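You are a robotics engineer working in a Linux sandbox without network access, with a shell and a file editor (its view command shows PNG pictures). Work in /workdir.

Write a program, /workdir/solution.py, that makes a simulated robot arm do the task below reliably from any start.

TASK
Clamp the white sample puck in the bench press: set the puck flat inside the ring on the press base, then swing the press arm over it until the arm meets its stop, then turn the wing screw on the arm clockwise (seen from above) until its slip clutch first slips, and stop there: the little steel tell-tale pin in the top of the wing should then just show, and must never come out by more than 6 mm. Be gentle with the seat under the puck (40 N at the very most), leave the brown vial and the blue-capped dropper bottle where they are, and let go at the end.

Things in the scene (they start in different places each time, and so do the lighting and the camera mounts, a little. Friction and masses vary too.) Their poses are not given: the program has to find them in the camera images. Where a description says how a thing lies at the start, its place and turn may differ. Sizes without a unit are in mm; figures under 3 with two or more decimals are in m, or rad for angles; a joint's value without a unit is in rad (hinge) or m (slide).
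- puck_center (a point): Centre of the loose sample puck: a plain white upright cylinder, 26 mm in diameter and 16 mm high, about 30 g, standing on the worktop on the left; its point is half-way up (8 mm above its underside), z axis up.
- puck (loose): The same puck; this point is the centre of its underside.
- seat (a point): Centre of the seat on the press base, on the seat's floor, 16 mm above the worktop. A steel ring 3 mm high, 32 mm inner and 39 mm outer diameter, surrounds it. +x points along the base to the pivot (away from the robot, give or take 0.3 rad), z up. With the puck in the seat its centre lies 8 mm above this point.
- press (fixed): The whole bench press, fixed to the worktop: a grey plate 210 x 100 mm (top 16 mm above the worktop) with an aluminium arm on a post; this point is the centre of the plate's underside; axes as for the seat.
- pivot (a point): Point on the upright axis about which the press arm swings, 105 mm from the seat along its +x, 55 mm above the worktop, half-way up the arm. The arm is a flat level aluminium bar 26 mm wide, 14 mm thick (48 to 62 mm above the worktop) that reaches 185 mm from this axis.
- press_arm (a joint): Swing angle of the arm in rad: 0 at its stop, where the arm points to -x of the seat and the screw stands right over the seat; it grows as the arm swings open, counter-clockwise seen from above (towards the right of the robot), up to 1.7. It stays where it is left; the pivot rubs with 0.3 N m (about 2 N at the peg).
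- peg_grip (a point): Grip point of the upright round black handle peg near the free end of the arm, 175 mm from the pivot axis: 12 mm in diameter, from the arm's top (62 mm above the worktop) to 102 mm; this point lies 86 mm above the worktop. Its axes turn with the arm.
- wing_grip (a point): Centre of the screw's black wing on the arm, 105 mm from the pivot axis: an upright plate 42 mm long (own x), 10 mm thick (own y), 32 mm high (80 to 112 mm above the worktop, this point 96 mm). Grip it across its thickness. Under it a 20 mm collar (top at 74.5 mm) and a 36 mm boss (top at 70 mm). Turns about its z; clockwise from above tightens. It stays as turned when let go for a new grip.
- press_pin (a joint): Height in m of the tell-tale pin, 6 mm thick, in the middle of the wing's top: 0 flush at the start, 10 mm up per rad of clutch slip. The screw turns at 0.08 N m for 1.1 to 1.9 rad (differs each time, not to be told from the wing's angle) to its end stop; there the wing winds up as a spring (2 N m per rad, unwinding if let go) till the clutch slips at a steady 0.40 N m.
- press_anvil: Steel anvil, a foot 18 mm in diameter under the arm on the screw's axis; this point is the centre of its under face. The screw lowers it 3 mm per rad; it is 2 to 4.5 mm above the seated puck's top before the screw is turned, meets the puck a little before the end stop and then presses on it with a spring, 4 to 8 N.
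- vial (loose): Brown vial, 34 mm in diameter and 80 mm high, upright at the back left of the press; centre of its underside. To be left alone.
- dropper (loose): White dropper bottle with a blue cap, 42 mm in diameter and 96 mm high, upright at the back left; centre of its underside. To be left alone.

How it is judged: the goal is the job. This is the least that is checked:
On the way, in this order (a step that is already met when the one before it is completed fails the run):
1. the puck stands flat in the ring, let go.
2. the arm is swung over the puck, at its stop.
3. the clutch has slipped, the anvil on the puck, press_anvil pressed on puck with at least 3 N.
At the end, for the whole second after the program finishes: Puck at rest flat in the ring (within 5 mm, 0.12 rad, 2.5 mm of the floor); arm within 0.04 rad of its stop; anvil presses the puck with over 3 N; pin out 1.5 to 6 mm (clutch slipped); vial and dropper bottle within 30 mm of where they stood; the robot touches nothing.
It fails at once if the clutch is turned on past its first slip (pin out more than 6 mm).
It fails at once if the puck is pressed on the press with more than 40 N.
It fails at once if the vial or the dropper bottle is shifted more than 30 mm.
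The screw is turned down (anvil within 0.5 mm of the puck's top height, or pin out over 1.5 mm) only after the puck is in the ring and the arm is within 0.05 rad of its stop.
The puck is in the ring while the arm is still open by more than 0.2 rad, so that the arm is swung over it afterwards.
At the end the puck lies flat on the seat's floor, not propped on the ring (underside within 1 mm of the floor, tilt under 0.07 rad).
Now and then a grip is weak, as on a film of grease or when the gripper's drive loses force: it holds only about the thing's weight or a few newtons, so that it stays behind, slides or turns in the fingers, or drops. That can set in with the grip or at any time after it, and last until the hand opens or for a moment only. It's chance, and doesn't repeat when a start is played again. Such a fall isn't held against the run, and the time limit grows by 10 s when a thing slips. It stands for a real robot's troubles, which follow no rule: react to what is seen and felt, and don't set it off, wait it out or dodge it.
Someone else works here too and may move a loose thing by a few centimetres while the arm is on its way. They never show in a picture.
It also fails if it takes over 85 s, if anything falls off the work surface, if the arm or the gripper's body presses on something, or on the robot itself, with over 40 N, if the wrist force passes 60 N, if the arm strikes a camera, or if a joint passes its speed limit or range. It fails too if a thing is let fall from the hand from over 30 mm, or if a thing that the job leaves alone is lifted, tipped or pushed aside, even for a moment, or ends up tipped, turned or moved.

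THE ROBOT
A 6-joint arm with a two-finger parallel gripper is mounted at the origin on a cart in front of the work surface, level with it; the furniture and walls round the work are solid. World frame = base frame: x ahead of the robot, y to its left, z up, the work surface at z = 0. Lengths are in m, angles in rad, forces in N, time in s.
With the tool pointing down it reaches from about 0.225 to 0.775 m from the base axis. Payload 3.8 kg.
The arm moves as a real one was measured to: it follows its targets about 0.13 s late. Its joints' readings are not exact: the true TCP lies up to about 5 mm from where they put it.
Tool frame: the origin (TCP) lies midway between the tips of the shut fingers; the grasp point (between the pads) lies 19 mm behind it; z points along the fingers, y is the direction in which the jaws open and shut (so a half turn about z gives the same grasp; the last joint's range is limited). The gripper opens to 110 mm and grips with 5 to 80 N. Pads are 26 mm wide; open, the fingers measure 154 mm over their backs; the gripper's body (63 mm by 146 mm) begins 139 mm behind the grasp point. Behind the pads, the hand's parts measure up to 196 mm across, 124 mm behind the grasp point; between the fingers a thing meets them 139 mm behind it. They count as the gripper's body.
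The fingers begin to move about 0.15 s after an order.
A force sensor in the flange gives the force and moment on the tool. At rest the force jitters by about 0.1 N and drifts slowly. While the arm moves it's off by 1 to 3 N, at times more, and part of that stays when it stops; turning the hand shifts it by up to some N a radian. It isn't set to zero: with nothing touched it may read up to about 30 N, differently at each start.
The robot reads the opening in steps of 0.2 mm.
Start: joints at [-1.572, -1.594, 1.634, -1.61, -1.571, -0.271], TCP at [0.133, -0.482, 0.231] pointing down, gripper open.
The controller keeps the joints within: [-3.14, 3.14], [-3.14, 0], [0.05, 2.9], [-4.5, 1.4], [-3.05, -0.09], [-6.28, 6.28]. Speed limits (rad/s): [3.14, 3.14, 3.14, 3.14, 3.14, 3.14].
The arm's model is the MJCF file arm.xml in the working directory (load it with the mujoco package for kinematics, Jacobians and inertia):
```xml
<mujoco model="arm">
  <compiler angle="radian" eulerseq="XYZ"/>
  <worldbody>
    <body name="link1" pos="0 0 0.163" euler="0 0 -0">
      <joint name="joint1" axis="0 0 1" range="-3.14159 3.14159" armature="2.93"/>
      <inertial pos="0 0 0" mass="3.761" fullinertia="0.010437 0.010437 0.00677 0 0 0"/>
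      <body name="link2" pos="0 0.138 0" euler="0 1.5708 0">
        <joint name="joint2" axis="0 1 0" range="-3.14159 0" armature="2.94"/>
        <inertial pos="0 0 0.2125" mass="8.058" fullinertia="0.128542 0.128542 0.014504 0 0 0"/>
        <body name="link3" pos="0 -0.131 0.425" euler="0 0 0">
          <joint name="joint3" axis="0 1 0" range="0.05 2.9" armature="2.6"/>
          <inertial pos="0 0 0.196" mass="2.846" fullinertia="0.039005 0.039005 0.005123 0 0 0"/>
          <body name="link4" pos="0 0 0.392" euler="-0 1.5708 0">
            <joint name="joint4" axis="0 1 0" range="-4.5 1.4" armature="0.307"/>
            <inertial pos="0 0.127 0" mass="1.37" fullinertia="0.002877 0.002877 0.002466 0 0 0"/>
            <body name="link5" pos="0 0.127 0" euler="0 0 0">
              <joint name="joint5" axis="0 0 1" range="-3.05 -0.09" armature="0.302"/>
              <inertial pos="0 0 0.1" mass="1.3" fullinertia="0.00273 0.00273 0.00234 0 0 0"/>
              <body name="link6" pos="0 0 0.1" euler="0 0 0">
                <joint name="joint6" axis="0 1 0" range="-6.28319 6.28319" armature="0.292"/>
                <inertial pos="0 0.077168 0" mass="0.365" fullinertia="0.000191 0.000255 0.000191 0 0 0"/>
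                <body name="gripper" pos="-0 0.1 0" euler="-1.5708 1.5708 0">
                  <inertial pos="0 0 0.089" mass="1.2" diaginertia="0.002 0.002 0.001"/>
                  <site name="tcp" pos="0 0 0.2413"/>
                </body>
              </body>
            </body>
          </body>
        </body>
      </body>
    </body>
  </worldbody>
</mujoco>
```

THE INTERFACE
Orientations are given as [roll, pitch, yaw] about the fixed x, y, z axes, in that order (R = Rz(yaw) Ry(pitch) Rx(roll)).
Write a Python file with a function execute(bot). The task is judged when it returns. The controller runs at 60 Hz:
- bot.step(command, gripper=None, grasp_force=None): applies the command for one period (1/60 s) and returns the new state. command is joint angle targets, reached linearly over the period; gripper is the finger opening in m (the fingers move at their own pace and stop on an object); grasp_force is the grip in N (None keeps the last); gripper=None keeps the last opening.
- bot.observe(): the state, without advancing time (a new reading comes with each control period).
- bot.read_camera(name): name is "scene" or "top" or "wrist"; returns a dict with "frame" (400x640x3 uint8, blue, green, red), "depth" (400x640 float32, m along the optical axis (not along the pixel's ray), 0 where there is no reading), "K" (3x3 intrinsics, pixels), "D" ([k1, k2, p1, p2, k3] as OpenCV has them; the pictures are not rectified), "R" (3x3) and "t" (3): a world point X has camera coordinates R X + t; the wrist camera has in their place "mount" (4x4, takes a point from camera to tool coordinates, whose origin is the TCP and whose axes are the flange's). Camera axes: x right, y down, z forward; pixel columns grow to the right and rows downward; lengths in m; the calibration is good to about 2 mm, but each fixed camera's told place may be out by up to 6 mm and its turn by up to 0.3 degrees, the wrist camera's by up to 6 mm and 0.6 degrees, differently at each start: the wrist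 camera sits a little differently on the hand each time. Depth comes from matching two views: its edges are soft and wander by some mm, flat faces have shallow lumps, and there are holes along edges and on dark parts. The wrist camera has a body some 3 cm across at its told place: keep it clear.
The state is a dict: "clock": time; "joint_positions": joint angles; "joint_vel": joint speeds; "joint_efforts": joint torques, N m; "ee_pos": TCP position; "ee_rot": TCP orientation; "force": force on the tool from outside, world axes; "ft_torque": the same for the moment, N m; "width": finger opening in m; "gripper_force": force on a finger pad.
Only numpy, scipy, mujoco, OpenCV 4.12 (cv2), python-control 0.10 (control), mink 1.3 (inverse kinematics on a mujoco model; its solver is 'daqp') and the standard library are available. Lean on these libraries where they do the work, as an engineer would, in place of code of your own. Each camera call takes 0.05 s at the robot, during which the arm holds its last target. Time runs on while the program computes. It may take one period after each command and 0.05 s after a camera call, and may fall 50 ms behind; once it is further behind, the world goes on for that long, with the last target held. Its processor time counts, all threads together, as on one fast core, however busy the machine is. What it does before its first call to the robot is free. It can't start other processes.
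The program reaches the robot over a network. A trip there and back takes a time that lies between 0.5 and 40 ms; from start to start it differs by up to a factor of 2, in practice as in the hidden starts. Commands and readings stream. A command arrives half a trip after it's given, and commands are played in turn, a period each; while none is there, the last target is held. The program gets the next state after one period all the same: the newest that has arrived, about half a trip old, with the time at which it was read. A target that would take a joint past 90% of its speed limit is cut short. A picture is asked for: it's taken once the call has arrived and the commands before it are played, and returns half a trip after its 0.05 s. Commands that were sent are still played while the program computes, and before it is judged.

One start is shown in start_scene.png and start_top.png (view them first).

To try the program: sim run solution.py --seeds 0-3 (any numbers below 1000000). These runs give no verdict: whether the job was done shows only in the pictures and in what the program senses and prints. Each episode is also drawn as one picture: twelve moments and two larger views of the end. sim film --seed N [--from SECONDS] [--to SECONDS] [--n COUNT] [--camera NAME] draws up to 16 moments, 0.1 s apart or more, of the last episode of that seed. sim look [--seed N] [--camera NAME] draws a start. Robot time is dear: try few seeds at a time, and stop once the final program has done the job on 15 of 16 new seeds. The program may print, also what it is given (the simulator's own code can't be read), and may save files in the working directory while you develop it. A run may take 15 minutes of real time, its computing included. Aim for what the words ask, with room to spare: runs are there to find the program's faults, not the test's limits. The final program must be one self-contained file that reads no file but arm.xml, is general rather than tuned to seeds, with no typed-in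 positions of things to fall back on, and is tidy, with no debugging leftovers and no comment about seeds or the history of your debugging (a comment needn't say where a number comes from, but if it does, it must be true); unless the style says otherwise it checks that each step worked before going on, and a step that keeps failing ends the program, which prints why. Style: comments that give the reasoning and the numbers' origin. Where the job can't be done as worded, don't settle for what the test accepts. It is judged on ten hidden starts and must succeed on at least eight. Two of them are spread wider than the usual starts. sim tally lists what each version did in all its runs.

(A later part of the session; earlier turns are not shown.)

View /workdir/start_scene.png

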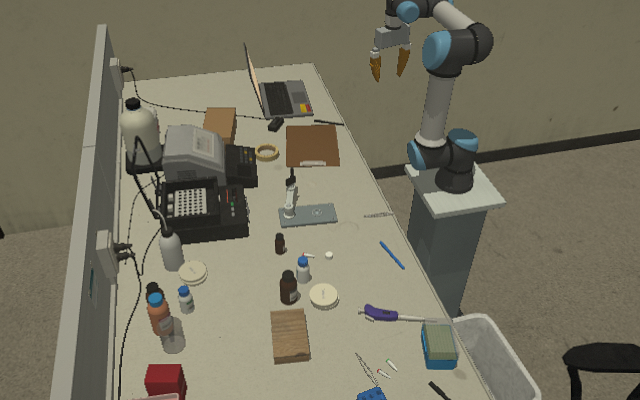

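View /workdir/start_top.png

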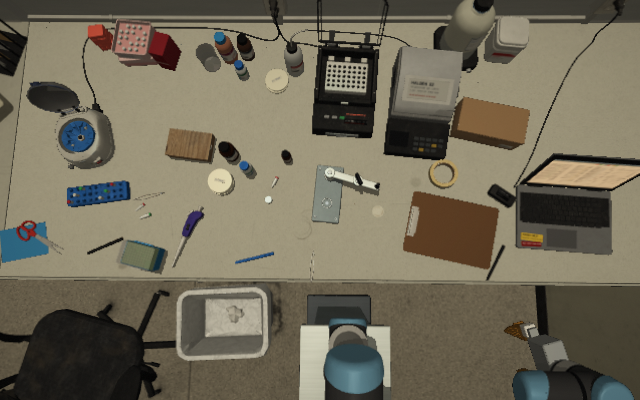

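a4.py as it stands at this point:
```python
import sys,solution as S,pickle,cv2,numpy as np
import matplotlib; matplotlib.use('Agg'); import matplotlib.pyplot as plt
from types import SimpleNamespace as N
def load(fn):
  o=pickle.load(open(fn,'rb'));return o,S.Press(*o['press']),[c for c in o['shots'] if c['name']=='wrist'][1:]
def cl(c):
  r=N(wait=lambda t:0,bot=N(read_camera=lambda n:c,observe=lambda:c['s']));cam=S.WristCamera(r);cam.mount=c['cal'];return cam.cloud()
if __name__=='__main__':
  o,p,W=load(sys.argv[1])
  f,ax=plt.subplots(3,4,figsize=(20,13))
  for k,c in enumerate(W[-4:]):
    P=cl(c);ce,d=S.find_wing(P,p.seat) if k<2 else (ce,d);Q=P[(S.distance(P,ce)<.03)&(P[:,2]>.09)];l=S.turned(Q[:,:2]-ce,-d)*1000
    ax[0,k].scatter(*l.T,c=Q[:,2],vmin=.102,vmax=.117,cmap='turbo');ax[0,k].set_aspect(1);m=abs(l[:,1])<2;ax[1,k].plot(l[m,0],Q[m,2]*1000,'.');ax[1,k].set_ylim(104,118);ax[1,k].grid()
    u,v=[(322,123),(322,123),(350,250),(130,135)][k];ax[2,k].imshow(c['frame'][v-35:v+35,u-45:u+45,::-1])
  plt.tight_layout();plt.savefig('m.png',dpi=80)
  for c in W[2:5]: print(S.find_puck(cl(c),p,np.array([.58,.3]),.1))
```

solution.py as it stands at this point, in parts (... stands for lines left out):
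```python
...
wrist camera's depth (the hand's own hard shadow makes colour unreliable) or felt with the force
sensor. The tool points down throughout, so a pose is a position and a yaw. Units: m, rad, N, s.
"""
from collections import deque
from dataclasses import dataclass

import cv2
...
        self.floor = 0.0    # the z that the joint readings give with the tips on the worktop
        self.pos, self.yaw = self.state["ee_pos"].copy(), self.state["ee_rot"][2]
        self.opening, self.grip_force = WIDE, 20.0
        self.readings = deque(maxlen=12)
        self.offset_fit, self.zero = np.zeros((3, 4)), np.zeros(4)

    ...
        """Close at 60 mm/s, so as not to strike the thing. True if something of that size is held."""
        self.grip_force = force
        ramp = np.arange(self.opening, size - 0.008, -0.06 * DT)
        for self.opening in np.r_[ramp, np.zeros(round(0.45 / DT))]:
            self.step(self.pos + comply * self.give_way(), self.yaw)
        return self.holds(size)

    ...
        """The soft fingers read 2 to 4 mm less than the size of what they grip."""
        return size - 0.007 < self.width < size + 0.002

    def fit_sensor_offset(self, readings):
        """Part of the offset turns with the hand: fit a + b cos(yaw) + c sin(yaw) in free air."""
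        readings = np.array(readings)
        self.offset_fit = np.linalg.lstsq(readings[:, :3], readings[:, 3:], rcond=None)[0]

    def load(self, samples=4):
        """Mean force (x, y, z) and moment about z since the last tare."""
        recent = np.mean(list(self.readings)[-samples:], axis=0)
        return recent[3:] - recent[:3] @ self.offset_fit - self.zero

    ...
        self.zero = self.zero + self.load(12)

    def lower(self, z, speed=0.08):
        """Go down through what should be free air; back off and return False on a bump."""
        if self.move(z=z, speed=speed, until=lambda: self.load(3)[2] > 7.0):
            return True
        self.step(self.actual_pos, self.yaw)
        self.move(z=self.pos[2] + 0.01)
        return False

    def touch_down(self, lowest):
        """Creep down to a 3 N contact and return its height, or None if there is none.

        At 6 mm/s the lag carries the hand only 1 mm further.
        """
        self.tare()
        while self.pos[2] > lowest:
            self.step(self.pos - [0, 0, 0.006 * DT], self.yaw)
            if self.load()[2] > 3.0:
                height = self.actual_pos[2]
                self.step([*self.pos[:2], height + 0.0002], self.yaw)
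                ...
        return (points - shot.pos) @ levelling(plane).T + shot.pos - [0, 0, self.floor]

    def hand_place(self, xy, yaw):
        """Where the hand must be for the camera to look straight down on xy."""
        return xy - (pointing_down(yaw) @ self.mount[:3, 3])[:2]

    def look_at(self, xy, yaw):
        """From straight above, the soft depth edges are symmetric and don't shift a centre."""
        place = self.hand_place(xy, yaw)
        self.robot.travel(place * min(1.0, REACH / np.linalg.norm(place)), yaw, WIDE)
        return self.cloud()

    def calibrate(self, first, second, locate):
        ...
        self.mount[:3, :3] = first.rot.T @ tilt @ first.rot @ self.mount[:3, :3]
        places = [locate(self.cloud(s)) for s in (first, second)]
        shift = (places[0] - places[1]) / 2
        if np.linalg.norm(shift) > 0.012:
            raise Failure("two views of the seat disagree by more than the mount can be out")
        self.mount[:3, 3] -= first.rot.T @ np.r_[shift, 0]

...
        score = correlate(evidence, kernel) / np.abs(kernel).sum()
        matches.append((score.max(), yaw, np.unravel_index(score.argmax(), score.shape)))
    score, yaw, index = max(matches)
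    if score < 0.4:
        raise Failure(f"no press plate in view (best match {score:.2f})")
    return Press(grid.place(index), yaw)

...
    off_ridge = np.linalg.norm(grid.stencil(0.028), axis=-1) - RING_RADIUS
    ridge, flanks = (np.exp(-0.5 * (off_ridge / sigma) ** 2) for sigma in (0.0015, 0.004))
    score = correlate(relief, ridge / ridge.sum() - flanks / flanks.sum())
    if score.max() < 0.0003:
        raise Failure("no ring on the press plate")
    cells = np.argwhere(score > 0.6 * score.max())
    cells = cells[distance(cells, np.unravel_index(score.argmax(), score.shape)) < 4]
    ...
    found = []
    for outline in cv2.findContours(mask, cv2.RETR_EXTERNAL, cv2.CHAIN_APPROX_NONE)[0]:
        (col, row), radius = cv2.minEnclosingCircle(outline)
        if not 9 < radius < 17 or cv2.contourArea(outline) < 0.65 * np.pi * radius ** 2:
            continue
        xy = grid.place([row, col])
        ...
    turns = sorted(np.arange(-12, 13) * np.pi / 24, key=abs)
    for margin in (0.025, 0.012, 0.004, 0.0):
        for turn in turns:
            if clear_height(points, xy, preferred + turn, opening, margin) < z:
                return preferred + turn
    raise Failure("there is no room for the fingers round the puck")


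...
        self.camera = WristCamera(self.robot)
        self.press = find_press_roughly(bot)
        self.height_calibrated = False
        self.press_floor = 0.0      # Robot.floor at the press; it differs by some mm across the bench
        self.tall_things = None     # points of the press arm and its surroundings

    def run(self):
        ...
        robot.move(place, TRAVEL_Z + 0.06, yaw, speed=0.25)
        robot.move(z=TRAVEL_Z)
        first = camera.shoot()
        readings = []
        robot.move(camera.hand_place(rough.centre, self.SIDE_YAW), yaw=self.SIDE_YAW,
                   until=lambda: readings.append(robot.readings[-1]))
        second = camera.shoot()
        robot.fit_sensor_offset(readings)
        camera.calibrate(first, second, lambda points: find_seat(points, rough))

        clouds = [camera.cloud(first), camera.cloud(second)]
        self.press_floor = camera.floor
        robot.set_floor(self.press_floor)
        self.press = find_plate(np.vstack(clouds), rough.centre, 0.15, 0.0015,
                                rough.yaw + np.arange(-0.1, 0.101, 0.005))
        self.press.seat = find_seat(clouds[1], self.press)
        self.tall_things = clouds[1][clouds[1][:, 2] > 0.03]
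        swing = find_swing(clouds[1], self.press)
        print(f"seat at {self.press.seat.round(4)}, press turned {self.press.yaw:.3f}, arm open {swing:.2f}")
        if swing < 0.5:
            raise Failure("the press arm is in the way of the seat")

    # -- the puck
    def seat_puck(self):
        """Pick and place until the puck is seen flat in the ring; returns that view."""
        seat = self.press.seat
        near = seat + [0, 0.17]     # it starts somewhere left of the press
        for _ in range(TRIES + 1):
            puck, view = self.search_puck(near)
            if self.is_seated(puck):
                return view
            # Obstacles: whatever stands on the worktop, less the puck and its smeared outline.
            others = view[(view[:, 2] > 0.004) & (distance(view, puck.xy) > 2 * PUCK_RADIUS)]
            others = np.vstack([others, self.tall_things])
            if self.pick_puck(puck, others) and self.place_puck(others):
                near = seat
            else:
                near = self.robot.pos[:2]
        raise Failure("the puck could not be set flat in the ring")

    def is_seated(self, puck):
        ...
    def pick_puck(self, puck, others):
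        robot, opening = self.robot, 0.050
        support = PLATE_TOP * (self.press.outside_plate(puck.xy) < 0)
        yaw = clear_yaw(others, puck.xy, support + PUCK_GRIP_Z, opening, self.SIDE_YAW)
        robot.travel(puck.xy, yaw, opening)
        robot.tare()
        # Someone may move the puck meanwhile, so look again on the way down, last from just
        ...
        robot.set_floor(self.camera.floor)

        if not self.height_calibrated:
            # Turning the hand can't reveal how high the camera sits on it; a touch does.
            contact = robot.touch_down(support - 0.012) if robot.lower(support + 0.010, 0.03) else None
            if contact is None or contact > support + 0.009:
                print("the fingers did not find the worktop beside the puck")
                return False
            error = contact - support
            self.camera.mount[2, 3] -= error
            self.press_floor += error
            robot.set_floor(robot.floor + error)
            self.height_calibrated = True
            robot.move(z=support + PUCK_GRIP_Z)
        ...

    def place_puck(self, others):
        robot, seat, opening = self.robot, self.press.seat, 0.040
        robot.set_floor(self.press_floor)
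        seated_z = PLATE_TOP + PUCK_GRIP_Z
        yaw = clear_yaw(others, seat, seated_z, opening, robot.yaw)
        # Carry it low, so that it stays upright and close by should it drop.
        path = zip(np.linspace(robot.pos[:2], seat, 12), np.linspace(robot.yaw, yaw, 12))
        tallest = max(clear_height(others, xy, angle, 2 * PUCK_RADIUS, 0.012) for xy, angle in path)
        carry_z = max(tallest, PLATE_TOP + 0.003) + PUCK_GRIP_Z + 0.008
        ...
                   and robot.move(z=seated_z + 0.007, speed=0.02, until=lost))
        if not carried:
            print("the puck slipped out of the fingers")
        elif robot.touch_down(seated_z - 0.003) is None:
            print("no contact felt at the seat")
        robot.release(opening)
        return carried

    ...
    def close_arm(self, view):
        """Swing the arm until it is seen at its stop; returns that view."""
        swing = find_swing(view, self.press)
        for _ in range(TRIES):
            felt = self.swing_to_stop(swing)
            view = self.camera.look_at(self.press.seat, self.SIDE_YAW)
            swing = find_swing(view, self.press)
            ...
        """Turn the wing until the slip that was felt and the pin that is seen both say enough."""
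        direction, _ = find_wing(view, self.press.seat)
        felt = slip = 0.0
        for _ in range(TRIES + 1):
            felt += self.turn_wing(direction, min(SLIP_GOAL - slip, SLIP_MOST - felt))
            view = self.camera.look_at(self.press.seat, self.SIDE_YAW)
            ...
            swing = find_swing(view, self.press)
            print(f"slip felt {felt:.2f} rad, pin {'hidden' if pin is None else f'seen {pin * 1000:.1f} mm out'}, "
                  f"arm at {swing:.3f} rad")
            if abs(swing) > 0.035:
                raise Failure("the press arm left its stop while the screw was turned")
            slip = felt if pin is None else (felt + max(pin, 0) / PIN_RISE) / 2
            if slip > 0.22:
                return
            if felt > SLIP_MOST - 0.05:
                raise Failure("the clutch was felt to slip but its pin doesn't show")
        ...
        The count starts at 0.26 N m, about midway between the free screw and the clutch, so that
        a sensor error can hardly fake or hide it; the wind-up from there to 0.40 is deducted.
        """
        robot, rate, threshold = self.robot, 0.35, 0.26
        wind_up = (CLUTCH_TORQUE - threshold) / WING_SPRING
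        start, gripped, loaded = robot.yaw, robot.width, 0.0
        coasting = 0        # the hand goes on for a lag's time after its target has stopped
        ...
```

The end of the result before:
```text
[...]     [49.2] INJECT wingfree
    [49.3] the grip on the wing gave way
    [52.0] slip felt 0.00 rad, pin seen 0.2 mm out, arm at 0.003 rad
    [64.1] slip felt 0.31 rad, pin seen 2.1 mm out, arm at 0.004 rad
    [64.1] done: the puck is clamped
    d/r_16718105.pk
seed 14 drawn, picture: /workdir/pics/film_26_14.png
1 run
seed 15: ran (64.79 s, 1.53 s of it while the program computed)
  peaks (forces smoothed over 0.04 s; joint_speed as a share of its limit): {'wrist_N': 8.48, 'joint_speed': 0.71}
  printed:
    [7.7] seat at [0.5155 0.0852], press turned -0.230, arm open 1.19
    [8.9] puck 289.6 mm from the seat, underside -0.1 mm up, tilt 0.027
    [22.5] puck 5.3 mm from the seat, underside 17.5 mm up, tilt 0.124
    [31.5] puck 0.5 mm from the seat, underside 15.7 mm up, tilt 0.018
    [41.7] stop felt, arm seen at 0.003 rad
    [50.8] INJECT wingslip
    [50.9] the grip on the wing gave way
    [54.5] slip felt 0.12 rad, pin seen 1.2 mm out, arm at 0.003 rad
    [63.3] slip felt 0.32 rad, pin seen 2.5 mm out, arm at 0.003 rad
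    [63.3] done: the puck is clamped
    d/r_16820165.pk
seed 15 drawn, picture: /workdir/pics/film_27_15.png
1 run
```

```bash
cd /workdir; cat > a5.py <<'E'
import pickle,numpy as np,glob,sys
import matplotlib; matplotlib.use('Agg'); import matplotlib.pyplot as plt
fs=sorted(glob.glob('d/r_*'))[-16:]
f,ax=plt.subplots(4,4,figsize=(20,14));ax=ax.ravel()
for a,fn in zip(ax,fs):
    L=pickle.load(open(fn,'rb'))['log'];g=lambda k:np.array([s[k] for s in L])
    z=g('ee_pos')[:,2]-g('floor');op=g('op');i=np.nonzero((op[:-1]==0)&(op[1:]==.04)&(z[1:]<.025))[0][0]
    m=slice(i-70,i+25);t=g('clock')[m];a.plot(t,(z[m]-.0215)*1e3,'k',t,g('load')[m,:3],t,g('width')[m]*1e3-22,'m');a.set_ylim(-5,10);a.grid();a.set_title(fn)
plt.tight_layout();plt.savefig('m.png',dpi=80)
E
python a5.py
```

View /workdir/m.png

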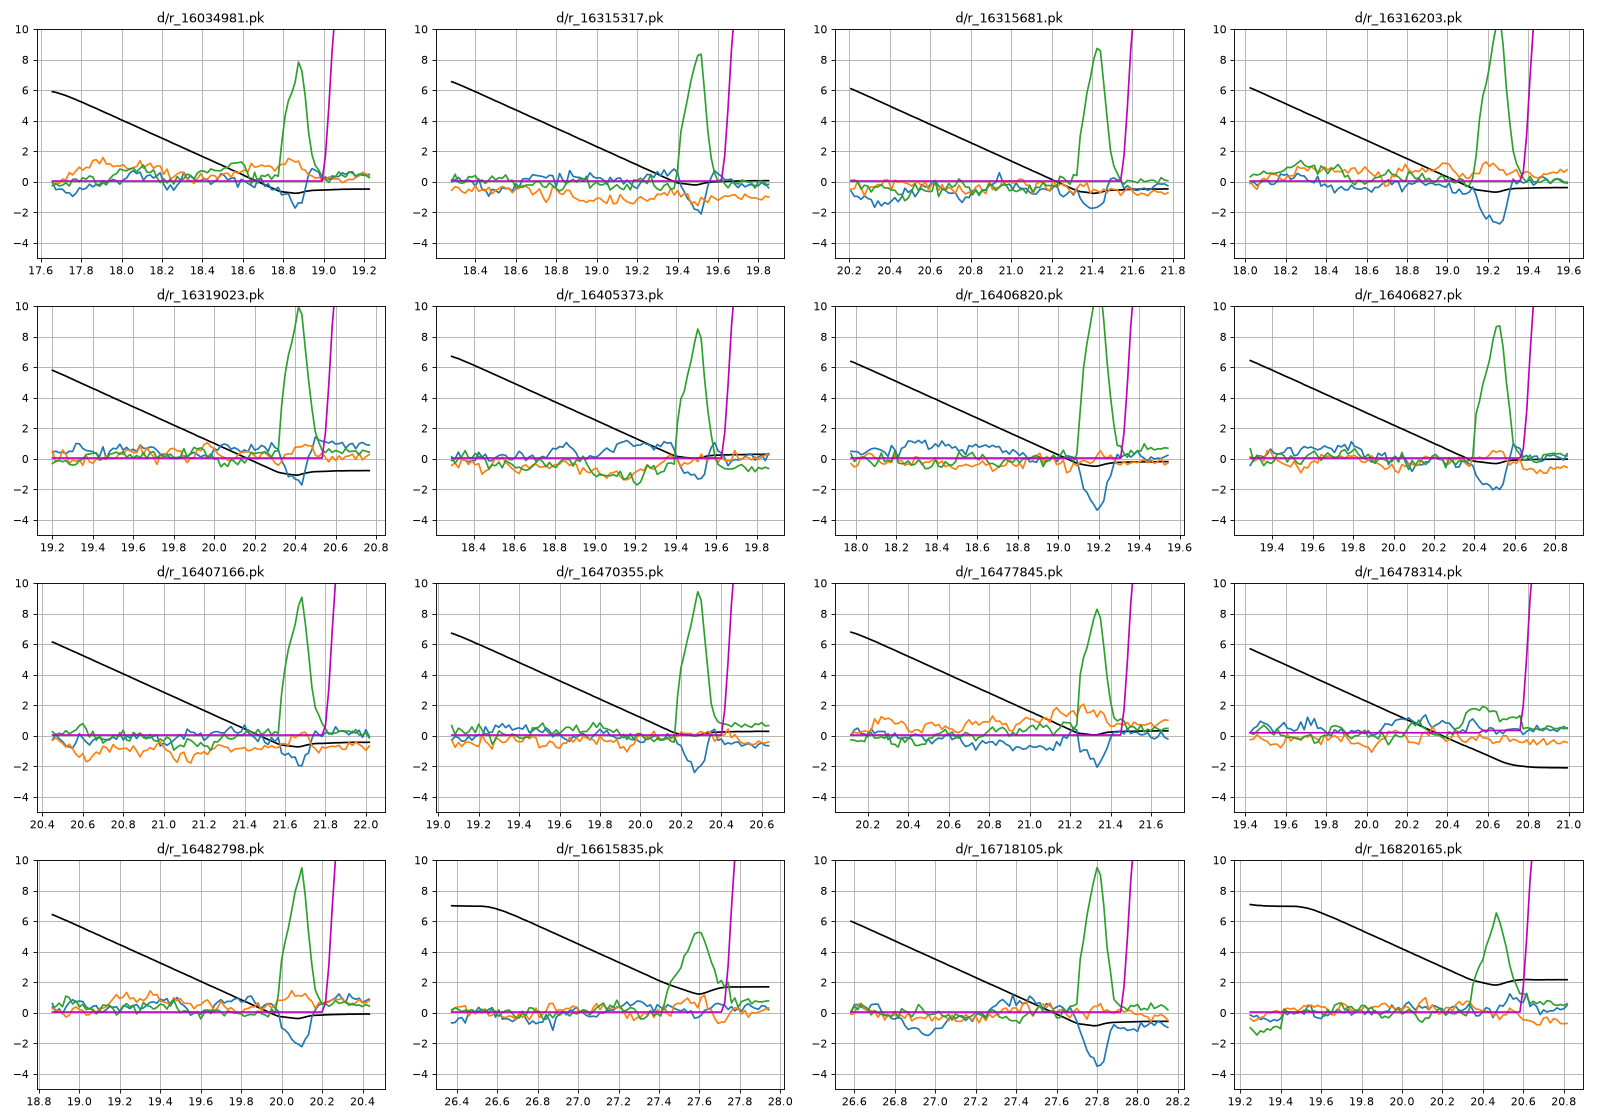

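```bash
cd /workdir; python - <<'E'
s=open('solution.py').read()
def rep(a,b):
    global s
    assert s.count(a)==1,a
    s=s.replace(a,b)
rep("        self.press_floor = 0.0      # Robot.floor at the press; it differs by some mm across the bench\n","")
rep("        self.press_floor = camera.floor\n        robot.set_floor(self.press_floor)\n","        robot.set_floor(camera.floor)\n")
rep("            self.press_floor += error\n","")
s=s.replace("        robot.set_floor(self.press_floor)\n","")
rep("""        elif robot.touch_down(seated_z - 0.003) is None:
            print("no contact felt at the seat")
""","""        elif robot.touch_down(seated_z - 0.002) is None:    # any lower, the tips would meet the ring
            print("no firm contact at the seat: the puck may have slid in the fingers")
""")
rep("Creep down to a 3 N contact","Creep down to a 4 N contact")
rep("At 6 mm/s the lag carries the hand only 1 mm further.","4 N is above the sensor's 1 to 3 N error in motion; at 6 mm/s the lag adds under 1 mm.")
rep("if self.load()[2] > 3.0:","if self.load()[2] > 4.0:")
rep('''back off and return False on a bump."""''','''back off and return False on a bump.

        A bump is 7 N, twice the sensor's usual error in motion.
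        """''')
rep("""        for self.opening in np.r_[ramp, np.zeros(round(0.45 / DT))]:
""","""        for opening in np.r_[ramp, np.zeros(round(0.45 / DT))]:     # then time for the force to build
            self.opening = opening
""")
rep('''    def fit_sensor_offset(self, readings):
        """Part of the offset turns with the hand: fit a + b cos(yaw) + c sin(yaw) in free air."""
        readings = np.array(readings)
''','''    def fit_sensor_offset(self, first):
        """Part of the offset turns with the hand: fit a + b cos(yaw) + c sin(yaw).

        The readings from index `first` on must come from a turn in free air.
        """
        readings = np.array(self.readings[first:])
''')
rep("self.readings = deque(maxlen=12)","self.readings = []  # per period: 1, cos(yaw), sin(yaw), force, moment about z")
rep("from collections import deque\n","")
rep("list(self.readings)[-samples:]","self.readings[-samples:]")
rep("""        readings = []
        robot.move(camera.hand_place(rough.centre, self.SIDE_YAW), yaw=self.SIDE_YAW,
                   until=lambda: readings.append(robot.readings[-1]))
""","""        turn_begins = len(robot.readings)
        robot.move(camera.hand_place(rough.centre, self.SIDE_YAW), yaw=self.SIDE_YAW)
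""")
rep("robot.fit_sensor_offset(readings)","robot.fit_sensor_offset(turn_begins)")
rep('''straight down on xy."""
        return xy - (pointing_down(yaw) @ self.mount[:3, 3])[:2]
''','''straight down on xy, reach allowing."""
        place = xy - (pointing_down(yaw) @ self.mount[:3, 3])[:2]
        return place * min(1.0, REACH / np.linalg.norm(place))
''')
rep("""        place = self.hand_place(xy, yaw)
        self.robot.travel(place * min(1.0, REACH / np.linalg.norm(place)), yaw, WIDE)
""","""        self.robot.travel(self.hand_place(xy, yaw), yaw, WIDE)
""")
rep("opening, margin) < z:","opening, margin) <= z:")
rep('raise Failure("there is no room for the fingers round the puck")','raise Failure(f"there is no room for the fingers at {xy.round(3)}")')
rep("""        yaw = clear_yaw(others, puck.xy, support + PUCK_GRIP_Z, opening, self.SIDE_YAW)
""","""        # On the worktop the tips may go right down, so even a pen is in their way.
        lowest = support + PUCK_GRIP_Z if support else 0.0
        yaw = clear_yaw(others, puck.xy, lowest, opening, self.SIDE_YAW)
""")
rep("""        for _ in range(TRIES + 1):
            puck, view = self.search_puck(near)
            if self.is_seated(puck):
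                return view
""","""        puck, view = self.search_puck(seat + [0, 0.17])     # it starts somewhere left of the press
        for _ in range(TRIES):
""")
rep("        near = seat + [0, 0.17]     # it starts somewhere left of the press\n","")
rep("""            if self.pick_puck(puck, others) and self.place_puck(others):
                near = seat
            else:
                near = self.robot.pos[:2]
""","""            placed = self.pick_puck(puck, others) and self.place_puck(others)
            puck, view = self.search_puck(seat if placed else self.robot.pos[:2])
            if self.is_seated(puck):
                return view
""")
rep("        for _ in range(TRIES + 1):\n            felt +=","        for _ in range(TRIES):\n            felt +=")
rep("TRIES = 4\n","TRIES = 5                   # per step; a retry takes about 10 s, so no more would fit in the time\n")
rep("""            slip = felt if pin is None else (felt + max(pin, 0) / PIN_RISE) / 2
            if slip > 0.22:
""","""            slip = felt if pin is None else (felt + max(pin, 0) / PIN_RISE) / 2
            if slip > 0.22:     # the 0.15 rad required, plus the 0.07 by which the two tend to differ
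""")
rep("""    if score < 0.4:
""","""    if score < 0.4:     # 1 is a perfect match; a flat area of any height scores about 0.2 at most
""")
rep("""    if score.max() < 0.0003:
""","""    if score.max() < 0.0003:    # blurred in the depth picture, the ring scores about 0.0007
""")
rep("""        if not 9 < radius < 17 or""","""        # Round, and 13 mm in radius give or take the edges' wander.
        if not 9 < radius < 17 or""")
rep("""        if swing < 0.5:
""","""        if swing < 0.5:     # the screw's boss is then within 35 mm of the seat
""")
rep("""        if np.linalg.norm(shift) > 0.012:
""","""        if np.linalg.norm(shift) > 0.012:   # twice the 6 mm by which the mount may be out
""")
rep("""            if abs(swing) > 0.035:
""","""            if abs(swing) > 0.035:      # 0.04 is allowed
""")
rep("""            # Turning the hand can't reveal how high the camera sits on it; a touch does.
""","""            # Turning the hand can't reveal how high the camera sits on it; a touch does. The
            # band searched covers the mount's 6 mm and the depth's own error.
""")
rep("""        robot, rate, threshold = self.robot, 0.35, 0.26
""","""        robot, threshold = self.robot, 0.26
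        rate = 0.35         # rad/s: the lag is then worth 0.05 rad, half a millimetre of pin
""")
rep("""        path = zip(""","""        # It passes 8 mm over the ring and whatever else lies on the way.
        path = zip(""")
open('solution.py','w').write(s)
E
cat > a6.py <<'E'
from a4 import *
import glob
for fn in sorted(glob.glob('d/r_*')):
  o,p,W=load(fn)
  class B:
    def read_camera(s,n): return [c for c in o['shots'] if c['name']=='top'][0]
  sc=[];om=max
  S.max=lambda *a,**k:(sc.append(om(*a,**k)),sc[-1])[1]
  S.find_press_roughly(B()); del S.max
  for c in W[2:4]:
    v=cl(c);k=S.find_puck(v,p,p.seat+[0,.17],.35)
    if k:break
  ot=v[(v[:,2]>.004)&(S.distance(v,k.xy)>.026)]
  y=S.clear_yaw(ot,k.xy,0,.05,np.pi/2)
  print(fn,round(sc[-1][0],2),k.xy.round(3),round(y-np.pi/2,2),[round(S.clear_height(ot,k.xy,y,.05,m),4) for m in(.025,.012,.004)])
k=S.Press(np.zeros(2),0).outside_plate(np.stack(np.mgrid[-29:30,-29:30],-1)*.005);k=np.clip(-2*k/.005,-1,1)*np.clip((.02-k)/.005,0,1);print(k.sum()/abs(k).sum())
E
python a6.py; cat solution.py
```

```text
d/r_16034981.pk 0.67 [0.583 0.33 ] 0.0 [0.0, 0.0, 0.0]
d/r_16315317.pk 0.69 [0.519 0.247] 0.0 [0.0, 0.0, 0.0]
d/r_16315681.pk 0.69 [0.421 0.434] -0.13 [0.0, 0.0, 0.0]
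d/r_16316203.pk 0.67 [0.55  0.224] 0.0 [0.0, 0.0, 0.0]
d/r_16319023.pk 0.66 [0.479 0.439] 0.0 [0.0, 0.0, 0.0]
d/r_16405373.pk 0.71 [0.448 0.212] 0.0 [0.0, 0.0, 0.0]
d/r_16406820.pk 0.66 [0.463 0.158] -0.13 [0.0, 0.0, 0.0]
d/r_16406827.pk 0.64 [0.509 0.345] 0.0 [0.0, 0.0, 0.0]
d/r_16407166.pk 0.68 [0.562 0.324] 0.0 [0.0, 0.0, 0.0]
d/r_16470355.pk 0.66 [0.452 0.211] 0.0 [0.0, 0.0, 0.0]
d/r_16477845.pk 0.63 [0.471 0.302] 0.0 [0.0, 0.0, 0.0]
d/r_16478314.pk 0.66 [0.507 0.315] 0.0 [0.0, 0.0, 0.0]
d/r_16482798.pk 0.69 [0.565 0.228] 0.0 [0.0, 0.0, 0.0]
d/r_16615835.pk 0.68 [0.452 0.366] 0.0 [0.0, 0.0, 0.0]
d/r_16718105.pk 0.7 [0.527 0.334] 0.0 [0.0, 0.0, 0.0]
d/r_16820165.pk 0.72 [0.613 0.358] 0.0 [0.0, 0.0, 0.0]
0.2994161801501251
"""Clamp the sample puck in the bench press.

The top camera finds the press roughly; everything that needs millimetres is measured with the
wrist camera's depth (the hand's own hard shadow makes colour unreliable) or felt with the force
sensor. The tool points down throughout, so a pose is a position and a yaw. Units: m, rad, N, s.
"""
from dataclasses import dataclass

import cv2
import mink
import mujoco
import numpy as np
from scipy.spatial.transform import Rotation

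DT = 1 / 60
LAG = 0.15                  # the arm's 0.13 s plus the network

# Sizes from the task description; heights are above the worktop.
PUCK_RADIUS, PUCK_HEIGHT = 0.013, 0.016
PLATE_LENGTH, PLATE_WIDTH, PLATE_TOP = 0.210, 0.100, 0.016
RING_RADIUS = 0.01775       # midway between its inner and outer edge
SEAT_TO_PIVOT, PIVOT_TO_PEG = 0.105, 0.175
BAR_TOP, WING_TOP = 0.062, 0.112
PEG_DIAMETER, WING_THICKNESS = 0.012, 0.010
CLUTCH_TORQUE, WING_SPRING = 0.40, 2.0      # N m, N m per rad
PIN_RISE = 0.010            # per rad of slip
PAD_HALF_WIDTH = 0.013

# Heights of the fingertips.
TRAVEL_Z = 0.14             # clears the wing, the press's highest part, by 28 mm
PUCK_GRIP_Z = 0.0055        # over the puck's underside, so that the tips stay above the 3 mm ring
PEG_GRIP_Z = 0.074          # 12 mm over the bar, 28 mm of peg between the pads
WING_GRIP_Z = 0.084         # 9 mm over the collar, 28 mm of wing between the pads

WIDE = 0.110                # fully open, the fingers hide least of the wrist camera's view
SLIP_GOAL = 0.32            # pin out 3.2 mm: it just shows, well inside 1.5 to 6 mm
SLIP_MOST = 0.52            # never ask for more than this in all: the limit is 0.6
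REACH = 0.75                # of the 0.775 the arm has with the tool down
TRIES = 5                   # per step; a retry takes about 10 s, so no more would fit in the time


class Failure(Exception):
    """A step can't be completed; the message says why."""


def heading(angle):
    return np.array([np.cos(angle), np.sin(angle)])


def turned(xy, angle):
    """Plane vector(s) turned counter-clockwise."""
    c, s = np.cos(angle), np.sin(angle)
    return xy @ np.array([[c, s], [-s, c]])


def wrap(angle, period=2 * np.pi):
    return (angle + period / 2) % period - period / 2


def pointing_down(yaw):
    return Rotation.from_euler("xyz", [np.pi, 0, yaw]).as_matrix()


def distance(points, xy):
    return np.hypot(points[:, 0] - xy[0], points[:, 1] - xy[1])


# ---------------------------------------------------------------- motion and touch

class Robot:
    """Streams tool poses and keeps track of the force sensor's offset."""

    def __init__(self, bot):
        self.bot = bot
        self.config = mink.Configuration(mujoco.MjModel.from_xml_path("arm.xml"))
        self.task = mink.FrameTask("tcp", "site", position_cost=1.0, orientation_cost=1.0)
        self.state = bot.observe()
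        self.config.update(self.state["joint_positions"])
        self.floor = 0.0    # the z that the joint readings give with the tips on the worktop
        self.pos, self.yaw = self.state["ee_pos"].copy(), self.state["ee_rot"][2]
        self.opening, self.grip_force = WIDE, 20.0
        self.readings = []  # per period: 1, cos(yaw), sin(yaw), force, moment about z
        self.offset_fit, self.zero = np.zeros((3, 4)), np.zeros(4)

    def step(self, pos, yaw):
        """One period towards a pose whose z is the tips' height over the worktop."""
        self.pos, self.yaw = np.array(pos, float), yaw
        self.task.set_target(mink.SE3.from_rotation_and_translation(
            mink.SO3.from_matrix(pointing_down(yaw)), self.pos + [0, 0, self.floor]))
        for _ in range(2):  # targets are one period apart, so two Newton steps are ample
            self.config.integrate_inplace(
                mink.solve_ik(self.config, [self.task], 1.0, "daqp", damping=1e-6), 1.0)
        self.state = self.bot.step(self.config.q, gripper=self.opening, grasp_force=self.grip_force)
        angle = self.state["ee_rot"][2]
        self.readings.append([1, *heading(angle), *self.state["force"], self.state["ft_torque"][2]])

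    def set_floor(self, floor):
        """Correct the worktop's height without moving the hand."""
        self.pos[2] += self.floor - floor
        self.floor = floor

    @property
    def actual_pos(self):
        return self.state["ee_pos"] - [0, 0, self.floor]

    @property
    def actual_yaw(self):
        return self.yaw + wrap(self.state["ee_rot"][2] - self.yaw)

    @property
    def width(self):
        return self.state["width"]

    def wait(self, seconds):
        for _ in range(round(seconds / DT)):
            self.step(self.pos, self.yaw)

    def move(self, xy=None, z=None, yaw=None, speed=0.3, until=None):
        """Minimum-jerk straight move, `speed` on average. False if `until()` cut it short."""
        start, start_yaw = self.pos, self.yaw
        goal = np.r_[start[:2] if xy is None else xy, start[2] if z is None else z]
        turn = 0.0 if yaw is None else yaw - start_yaw
        length = np.linalg.norm(goal - start)
        # The peak rate is 1.875 times the mean: 1.1 rad/s keeps joint 6 near 2/3 of its limit.
        # The square roots keep short moves under 1.5 m/s^2 and 6 rad/s^2.
        seconds = max(length / speed, abs(turn) / 1.1, 2 * np.sqrt(length), np.sqrt(abs(turn)), 0.1)
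        for u in np.linspace(0, 1, round(seconds / DT) + 1)[1:]:
            share = u ** 3 * (10 - 15 * u + 6 * u * u)
            self.step(start + share * (goal - start), start_yaw + share * turn)
            if until and until():
                return False
        return True

    def travel(self, xy, yaw, opening):
        """Rise clear of everything, then cross to a place while the fingers take an opening."""
        if self.pos[2] < TRAVEL_Z - 0.01:
            self.move(z=TRAVEL_Z)
        self.opening = opening
        self.move(xy, TRAVEL_Z, yaw)

    def release(self, opening):
        self.opening = opening
        self.wait(0.5)      # 0.15 s until the fingers start, the rest to part

    def grip(self, size, force, comply=False):
        """Close at 60 mm/s, so as not to strike the thing. True if something of that size is held."""
        self.grip_force = force
        ramp = np.arange(self.opening, size - 0.008, -0.06 * DT)
        for opening in np.r_[ramp, np.zeros(round(0.45 / DT))]:     # then time for the force to build
            self.opening = opening
            self.step(self.pos + comply * self.give_way(), self.yaw)
        return self.holds(size)

    def holds(self, size):
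        """The soft fingers read 2 to 4 mm less than the size of what they grip."""
        return size - 0.007 < self.width < size + 0.002

    def fit_sensor_offset(self, first):
        """Part of the offset turns with the hand: fit a + b cos(yaw) + c sin(yaw).

        The readings from index `first` on must come from a turn in free air.
        """
        readings = np.array(self.readings[first:])
        self.offset_fit = np.linalg.lstsq(readings[:, :3], readings[:, 3:], rcond=None)[0]

    def load(self, samples=4):
        """Mean force (x, y, z) and moment about z since the last tare."""
        recent = np.mean(self.readings[-samples:], axis=0)
        return recent[3:] - recent[:3] @ self.offset_fit - self.zero

    def tare(self):
        self.wait(LAG + 0.2)
        self.zero = self.zero + self.load(12)

    def lower(self, z, speed=0.08):
        """Go down through what should be free air; back off and return False on a bump.

        A bump is 7 N, twice the sensor's usual error in motion.
        """
        if self.move(z=z, speed=speed, until=lambda: self.load(3)[2] > 7.0):
            return True
        self.step(self.actual_pos, self.yaw)
        self.move(z=self.pos[2] + 0.01)
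        return False

    def touch_down(self, lowest):
        """Creep down to a 4 N contact and return its height, or None if there is none.

        4 N is above the sensor's 1 to 3 N error in motion; at 6 mm/s the lag adds under 1 mm.
        """
        self.tare()
        while self.pos[2] > lowest:
            self.step(self.pos - [0, 0, 0.006 * DT], self.yaw)
            if self.load()[2] > 4.0:
                height = self.actual_pos[2]
                self.step([*self.pos[:2], height + 0.0002], self.yaw)
                return height
        return None

    def give_way(self):
        """The shift, for one period, with which the hand yields to the force on it.

        Forces under 2 N are within the sensor's error; the gain is low because of the arm's lag.
        """
        force = self.load()[:3]
        return np.clip(force - np.clip(force, -2.0, 2.0), -15, 15) * 3e-4 * DT


# ---------------------------------------------------------------- cameras

def camera_points(shot):
    """The depth picture as points in camera axes, and which pixels have a reading."""
    depth = shot["depth"]
    rows, cols = np.indices(depth.shape, dtype=np.float32)
    rays = cv2.undistortPoints(np.dstack([cols, rows]).reshape(-1, 1, 2), shot["K"], shot["D"])
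    return np.dstack([rays.reshape(*depth.shape, 2) * depth[..., None], depth]), depth > 0


def worktop_plane(points, xy):
    """Slopes in x and y, and height at xy, of the worktop: the commonest level near z = 0."""
    near = points[::7]
    near = near[(np.abs(near[:, 2]) < 0.025) & (distance(near, xy) < 0.3)]
    if len(near) < 300:
        raise Failure("the worktop is not in view")
    terms = np.c_[near[:, :2] - xy, np.ones(len(near))]
    counts, edges = np.histogram(near[:, 2], bins=25, range=(-0.025, 0.025))
    plane = np.array([0, 0, edges[counts.argmax()] + 0.001])
    for band in (0.005, 0.004, 0.003, 0.002, 0.0015):
        flat = np.abs(terms @ plane - near[:, 2]) < band
        plane = np.linalg.lstsq(terms[flat], near[flat, 2], rcond=None)[0]
    return plane


def levelling(slopes):
    """The small rotation that makes a plane with these slopes level."""
    return Rotation.from_rotvec([-slopes[1], slopes[0], 0]).as_matrix()


@dataclass
class Shot:
    points: np.ndarray      # camera axes, without the hand's own parts
    pos: np.ndarray         # the tool's pose by the joint readings
    rot: np.ndarray


class WristCamera:
    """Delivers point clouds whose z is the height above the worktop."""

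    def __init__(self, robot):
        self.robot = robot
        self.mount = robot.bot.read_camera("wrist")["mount"].copy()
        self.floor = 0.0    # like Robot.floor, as seen in the last cloud

    def shoot(self):
        robot = self.robot
        robot.wait(LAG + 0.1)
        points, valid = camera_points(robot.bot.read_camera("wrist"))
        # Nothing else is above the tips when we look. Depth smears across the fingers'
        # outline, so 4 pixels round them go as well.
        hand = valid & (points @ self.mount[2, :3] + self.mount[2, 3] < 0.005)
        valid &= cv2.dilate(hand.astype(np.uint8), np.ones((9, 9), np.uint8)) == 0
        state = robot.bot.observe()
        return Shot(points[valid], state["ee_pos"], Rotation.from_euler("xyz", state["ee_rot"]).as_matrix())

    def in_world(self, shot):
        return (shot.points @ self.mount[:3, :3].T + self.mount[:3, 3]) @ shot.rot.T + shot.pos

    def cloud(self, shot=None):
        """With the mount calibrated, what slope is left is the tool's own lean about its tip."""
        shot = shot or self.shoot()
        points = self.in_world(shot)
        plane = worktop_plane(points, shot.pos[:2])
        self.floor = plane[2]
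        return (points - shot.pos) @ levelling(plane).T + shot.pos - [0, 0, self.floor]

    def hand_place(self, xy, yaw):
        """Where the hand must be for the camera to look straight down on xy, reach allowing."""
        place = xy - (pointing_down(yaw) @ self.mount[:3, 3])[:2]
        return place * min(1.0, REACH / np.linalg.norm(place))

    def look_at(self, xy, yaw):
        """From straight above, the soft depth edges are symmetric and don't shift a centre."""
        self.robot.travel(self.hand_place(xy, yaw), yaw, WIDE)
        return self.cloud()

    def calibrate(self, first, second, locate):
        """Correct the mount from two shots half a turn apart.

        The mount's error turns with the hand while the scene doesn't, so it is half the
        difference between the shots: in the worktop's slope for the camera's tilt, and in the
        place of a landmark, which `locate` finds in a cloud, for its sideways shift.
        """
        slopes = [worktop_plane(self.in_world(s), s.pos[:2])[:2] for s in (first, second)]
        tilt = levelling((slopes[0] - slopes[1]) / 2)
        self.mount[:3, :3] = first.rot.T @ tilt @ first.rot @ self.mount[:3, :3]
        places = [locate(self.cloud(s)) for s in (first, second)]
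        shift = (places[0] - places[1]) / 2
        if np.linalg.norm(shift) > 0.012:   # twice the 6 mm by which the mount may be out
            raise Failure("two views of the seat disagree by more than the mount can be out")
        self.mount[:3, 3] -= first.rot.T @ np.r_[shift, 0]


class HeightMap:
    """Mean height on a square grid (rows along x, columns along y); NaN where unseen."""

    def __init__(self, points, centre, reach, cell):
        size = round(2 * reach / cell) + 1
        self.corner, self.cell = np.asarray(centre) - reach, cell
        index = np.round((points[:, :2] - self.corner) / cell).astype(int)
        inside = ((index >= 0) & (index < size)).all(axis=1)
        flat = index[inside] @ [size, 1]
        # A slight blur bridges cells that fall between pixels.
        total, count = (
            cv2.GaussianBlur(np.bincount(flat, w, size * size).reshape(size, size).astype(np.float32), (3, 3), 0.6)
            for w in (points[inside, 2], None))
        self.z = np.where(count > 0.05, total / np.maximum(count, 0.05), np.nan).astype(np.float32)

    def place(self, index):
        return self.corner + self.cell * np.asarray(index)

    def stencil(self, reach):
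        """Offsets (x, y) of the cells of a square filter."""
        half = int(reach / self.cell)
        return np.stack(np.mgrid[-half:half + 1, -half:half + 1], axis=-1) * self.cell
< truncated lines 342-483 >
...return direction, None
    return direction, max(map(np.mean, patches)) - np.median(shoulders)


def clear_height(points, xy, yaw, opening, margin):
    """The lowest height at which the fingers stay `margin` away from the points, sideways.

    A finger is a wedge: seen in the wrist camera's depth it thickens by about 0.5 mm per mm
    from its tip, up to 43 mm.
    """
    along, across = np.abs(turned(points[:, :2] - xy, -yaw)).T
    behind_pad = np.maximum(across - opening / 2 - margin, 0)
    under = (along < PAD_HALF_WIDTH + margin) & (behind_pad < 0.043)
    heights = np.sort(points[under, 2] - behind_pad[under] / 0.5)
    return max(heights[-5], 0.0) if len(heights) >= 5 else 0.0    # ignores stray pixels


def clear_yaw(points, xy, z, opening, preferred):
    """The yaw nearest to the preferred one at which the fingers fit, with the most room to spare."""
    # Within 3 mm of the tips' height, the ring and the depth's noise would pass for obstacles.
    points = points[(points[:, 2] > z + 0.003) & (distance(points, xy) < 0.12)]
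    turns = sorted(np.arange(-12, 13) * np.pi / 24, key=abs)
    for margin in (0.025, 0.012, 0.004, 0.0):
        for turn in turns:
            if clear_height(points, xy, preferred + turn, opening, margin) <= z:
                return preferred + turn
    raise Failure(f"there is no room for the fingers at {xy.round(3)}")


# ---------------------------------------------------------------- the job

class Job:
    SIDE_YAW = np.pi / 2    # camera on the hand's right: the hand stays left of what it looks at

    def __init__(self, bot):
        self.robot = Robot(bot)
        self.camera = WristCamera(self.robot)
        self.press = find_press_roughly(bot)
        self.height_calibrated = False
        self.tall_things = None     # points of the press arm and its surroundings

    def run(self):
        self.survey_press()
        view = self.seat_puck()
        view = self.close_arm(view)
        self.tighten(view)

    def survey_press(self):
        """Measure the press, and calibrate camera and force sensor on the same half turn."""
        robot, camera, rough = self.robot, self.camera, self.press
        yaw = self.SIDE_YAW + np.pi
        place = camera.hand_place(rough.centre, yaw)
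        # Cross the bench at the start's height and come down only near the press.
        robot.move(place, TRAVEL_Z + 0.06, yaw, speed=0.25)
        robot.move(z=TRAVEL_Z)
        first = camera.shoot()
        turn_begins = len(robot.readings)
        robot.move(camera.hand_place(rough.centre, self.SIDE_YAW), yaw=self.SIDE_YAW)
        second = camera.shoot()
        robot.fit_sensor_offset(turn_begins)
        camera.calibrate(first, second, lambda points: find_seat(points, rough))

        clouds = [camera.cloud(first), camera.cloud(second)]
        robot.set_floor(camera.floor)
        self.press = find_plate(np.vstack(clouds), rough.centre, 0.15, 0.0015,
                                rough.yaw + np.arange(-0.1, 0.101, 0.005))
        self.press.seat = find_seat(clouds[1], self.press)
        self.tall_things = clouds[1][clouds[1][:, 2] > 0.03]
        swing = find_swing(clouds[1], self.press)
        print(f"seat at {self.press.seat.round(4)}, press turned {self.press.yaw:.3f}, arm open {swing:.2f}")
        if swing < 0.5:     # the screw's boss is then within 35 mm of the seat
            raise Failure("the press arm is in the way of the seat")

    # -- the puck

    def seat_puck(self):
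        """Pick and place until the puck is seen flat in the ring; returns that view."""
        seat = self.press.seat
        puck, view = self.search_puck(seat + [0, 0.17])     # it starts somewhere left of the press
        for _ in range(TRIES):
            # Obstacles: whatever stands on the worktop, less the puck and its smeared outline.
            others = view[(view[:, 2] > 0.004) & (distance(view, puck.xy) > 2 * PUCK_RADIUS)]
            others = np.vstack([others, self.tall_things])
            placed = self.pick_puck(puck, others) and self.place_puck(others)
            puck, view = self.search_puck(seat if placed else self.robot.pos[:2])
            if self.is_seated(puck):
                return view
        raise Failure("the puck could not be set flat in the ring")

    def is_seated(self, puck):
        """The ring leaves 3 mm of play. Propped on it, the puck's middle is 1.5 mm up and it leans 0.11 rad."""
        off = np.linalg.norm(puck.xy - self.press.seat)
        print(f"puck {off * 1000:.1f} mm from the seat, underside {puck.base * 1000:.1f} mm up, tilt {puck.tilt:.3f}")
        return off < 0.0045 and puck.tilt < 0.09 and puck.base < PLATE_TOP + 0.001

    def search_puck(self, near):
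        # One view covers about 0.25 m in y and the whole reach in x.
        for shift in (0.0, 0.16, -0.16):
            place = near + [0, shift]
            view = self.camera.look_at(place, self.SIDE_YAW)
            puck = find_puck(view, self.press, place, 0.3)
            if puck and np.linalg.norm(puck.xy) < REACH:
                return puck, view
        raise Failure("no upright puck to be seen within reach")

    def pick_puck(self, puck, others):
        robot, opening = self.robot, 0.050
        support = PLATE_TOP * (self.press.outside_plate(puck.xy) < 0)
        # On the worktop the tips may go right down, so even a pen is in their way.
        lowest = support + PUCK_GRIP_Z if support else 0.0
        yaw = clear_yaw(others, puck.xy, lowest, opening, self.SIDE_YAW)
        robot.travel(puck.xy, yaw, opening)
        robot.tare()
        # Someone may move the puck meanwhile, so look again on the way down, last from just
        # above it, and start afresh if it has gone far enough to make the chosen yaw doubtful.
        planned = puck.xy
        for height in (0.08, 0.032):
            if not robot.lower(support + height):
                return False
            puck = find_puck(self.camera.cloud(), self.press, planned, 0.08)
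            if puck is None or np.linalg.norm(puck.xy - planned) > 0.01:
                print("the puck has been moved")
                return False
            robot.move(puck.xy)
        robot.set_floor(self.camera.floor)

        if not self.height_calibrated:
            # Turning the hand can't reveal how high the camera sits on it; a touch does. The
            # band searched covers the mount's 6 mm and the depth's own error.
            contact = robot.touch_down(support - 0.012) if robot.lower(support + 0.010, 0.03) else None
            if contact is None or contact > support + 0.009:
                print("the fingers did not find the worktop beside the puck")
                return False
            error = contact - support
            self.camera.mount[2, 3] -= error
            robot.set_floor(robot.floor + error)
            self.height_calibrated = True
            robot.move(z=support + PUCK_GRIP_Z)
        elif not robot.lower(max(support, puck.base) + PUCK_GRIP_Z, 0.03):
            return False
        if not robot.grip(2 * PUCK_RADIUS, 15.0):   # 50 times its weight
            print("the fingers missed the puck")
            robot.release(opening)
            return False
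        return True

    def place_puck(self, others):
        robot, seat, opening = self.robot, self.press.seat, 0.040
        seated_z = PLATE_TOP + PUCK_GRIP_Z
        yaw = clear_yaw(others, seat, seated_z, opening, robot.yaw)
        # Carry it low, so that it stays upright and close by should it drop.
        # It passes 8 mm over the ring and whatever else lies on the way.
        path = zip(np.linspace(robot.pos[:2], seat, 12), np.linspace(robot.yaw, yaw, 12))
        tallest = max(clear_height(others, xy, angle, 2 * PUCK_RADIUS, 0.012) for xy, angle in path)
        carry_z = max(tallest, PLATE_TOP + 0.003) + PUCK_GRIP_Z + 0.008

        def lost():
            return not robot.holds(2 * PUCK_RADIUS)

        carried = (robot.move(z=carry_z, until=lost)
                   and robot.move(seat, yaw=yaw, speed=0.18, until=lost)
                   and robot.move(z=seated_z + 0.007, speed=0.02, until=lost))
        if not carried:
            print("the puck slipped out of the fingers")
        elif robot.touch_down(seated_z - 0.002) is None:    # any lower, the tips would meet the ring
            print("no firm contact at the seat: the puck may have slid in the fingers")
        robot.release(opening)
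        return carried

    # -- the press arm

    def close_arm(self, view):
        """Swing the arm until it is seen at its stop; returns that view."""
        swing = find_swing(view, self.press)
        for _ in range(TRIES):
            felt = self.swing_to_stop(swing)
            view = self.camera.look_at(self.press.seat, self.SIDE_YAW)
            swing = find_swing(view, self.press)
            print(f"stop {'felt' if felt else 'not felt'}, arm seen at {swing:.3f} rad")
            # The camera reads the angle to about 0.01 rad; without the touch, ask more of it.
            if abs(swing) < (0.025 if felt else 0.012):
                return view
        raise Failure("the press arm does not reach its stop")

    def swing_to_stop(self, swing):
        """Take the peg, the jaws across the bar so that a pad pushes it. True if the stop was felt."""
        robot, press, opening = self.robot, self.press, 0.045
        robot.travel(press.on_arm(PIVOT_TO_PEG, swing), press.yaw + swing, opening)
        robot.tare()
        if not robot.lower(PEG_GRIP_Z):
            return False
        # 15 N is well over the push needed, yet lets the peg slide along the pads if it must.
        felt = robot.grip(PEG_DIAMETER, 15.0) and self.lead_peg(swing)
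        robot.release(opening)
        return felt

    def lead_peg(self, swing):
        """Follow the peg's arc, yielding along the bar and in height, where the pivot rules."""
        robot, press = self.robot, self.press
        slow_from = min(swing, 0.04)
        u = np.linspace(0, 1, round((0.4 + (swing - slow_from) / 0.5) / DT))
        angles = np.r_[swing + (slow_from - swing) * u * u * (3 - 2 * u),
                       np.arange(slow_from, -0.04, -0.04 * DT)]     # the last part at 7 mm/s
        radius, z = PIVOT_TO_PEG, PEG_GRIP_Z
        for angle in angles:
            yaw, shift = press.yaw + angle, robot.give_way()
            radius, z = radius - shift[:2] @ heading(yaw), z + shift[2]
            robot.step([*press.on_arm(radius, angle), z], yaw)
            if not robot.holds(PEG_DIAMETER):
                print("the grip on the peg gave way")
                return False
            # The pivot rubs with 2 N and the sensor errs by up to 3 N in motion.
            resistance = -robot.load()[:2] @ heading(yaw + np.pi / 2)
            if resistance > (6.0 if angle < slow_from else 15.0):
                robot.step(robot.actual_pos, robot.actual_yaw)      # take back what the lag would add
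                return angle < slow_from
        return False

    # -- the screw

    def tighten(self, view):
        """Turn the wing until the slip that was felt and the pin that is seen both say enough."""
        direction, _ = find_wing(view, self.press.seat)
        felt = slip = 0.0
        for _ in range(TRIES):
            felt += self.turn_wing(direction, min(SLIP_GOAL - slip, SLIP_MOST - felt))
            view = self.camera.look_at(self.press.seat, self.SIDE_YAW)
            direction, pin = find_wing(np.vstack([view, self.camera.cloud()]), self.press.seat)
            swing = find_swing(view, self.press)
            print(f"slip felt {felt:.2f} rad, pin {'hidden' if pin is None else f'seen {pin * 1000:.1f} mm out'}, "
                  f"arm at {swing:.3f} rad")
            if abs(swing) > 0.035:      # 0.04 is allowed
                raise Failure("the press arm left its stop while the screw was turned")
            slip = felt if pin is None else (felt + max(pin, 0) / PIN_RISE) / 2
            if slip > 0.22:     # the 0.15 rad required, plus the 0.07 by which the two tend to differ
                return
            if felt > SLIP_MOST - 0.05:
                raise Failure("the clutch was felt to slip but its pin doesn't show")
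        raise Failure("the clutch could not be brought to slip")

    def turn_wing(self, direction, wanted):
        """One grip on the wing, turning it for a `wanted` slip. Returns the slip that was felt."""
        robot, opening = self.robot, 0.040
        # Of the two equal grips take one that leaves joint 6 room for the whole turn.
        robot.travel(self.press.seat, 2.0 + wrap(direction - 2.0, np.pi), opening)
        robot.tare()
        if not robot.lower(WING_GRIP_Z):
            return 0.0
        robot.tare()
        # 60 N across 26 mm pads holds 1.5 N m by shape alone, four times the clutch's moment.
        slip = self.wind(wanted) if robot.grip(WING_THICKNESS, 60.0, comply=True) else 0.0
        # Ease the wing's spring, stopping short of turning the screw back.
        robot.move(yaw=robot.yaw + np.clip(robot.load()[3] - 0.08, 0, 0.3) / WING_SPRING)
        robot.release(opening)
        return slip

    def wind(self, wanted):
        """Turn clockwise and count the angle turned under the clutch's moment.

        The count starts at 0.26 N m, about midway between the free screw and the clutch, so that
        a sensor error can hardly fake or hide it; the wind-up from there to 0.40 is deducted.
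        """
        robot, threshold = self.robot, 0.26
        rate = 0.35         # rad/s: the lag is then worth 0.05 rad, half a millimetre of pin
        wind_up = (CLUTCH_TORQUE - threshold) / WING_SPRING
        start, gripped, loaded = robot.yaw, robot.width, 0.0
        coasting = 0        # the hand goes on for a lag's time after its target has stopped
        while coasting < 2 * LAG / DT:
            before = robot.actual_yaw
            robot.step(robot.pos + robot.give_way(), robot.yaw - (0 if coasting else rate * DT))
            moment = robot.load()[3]
            if moment > threshold:
                loaded += before - robot.actual_yaw
            if coasting or loaded > 0 and loaded - wind_up + rate * LAG > wanted:
                coasting += 1
            elif robot.width > gripped + 0.0015:    # the wing has twisted 0.06 rad in the jaws
                print("the grip on the wing gave way")
                coasting = 1
            elif moment > 1.6 * CLUTCH_TORQUE or start - robot.yaw > 2.7:
                # 1.9 rad to the end stop, 0.2 of wind-up and the slip come to less than that.
                robot.release(0.040)
                raise Failure("the screw jams or finds no end stop")
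        return max(loaded - wind_up, 0.0)


def execute(bot):
    cv2.setNumThreads(1)    # processor time counts for all threads together
    try:
        Job(bot).run()
        print("done: the puck is clamped")
    except Failure as failure:
        print(f"stopped: {failure}")
```

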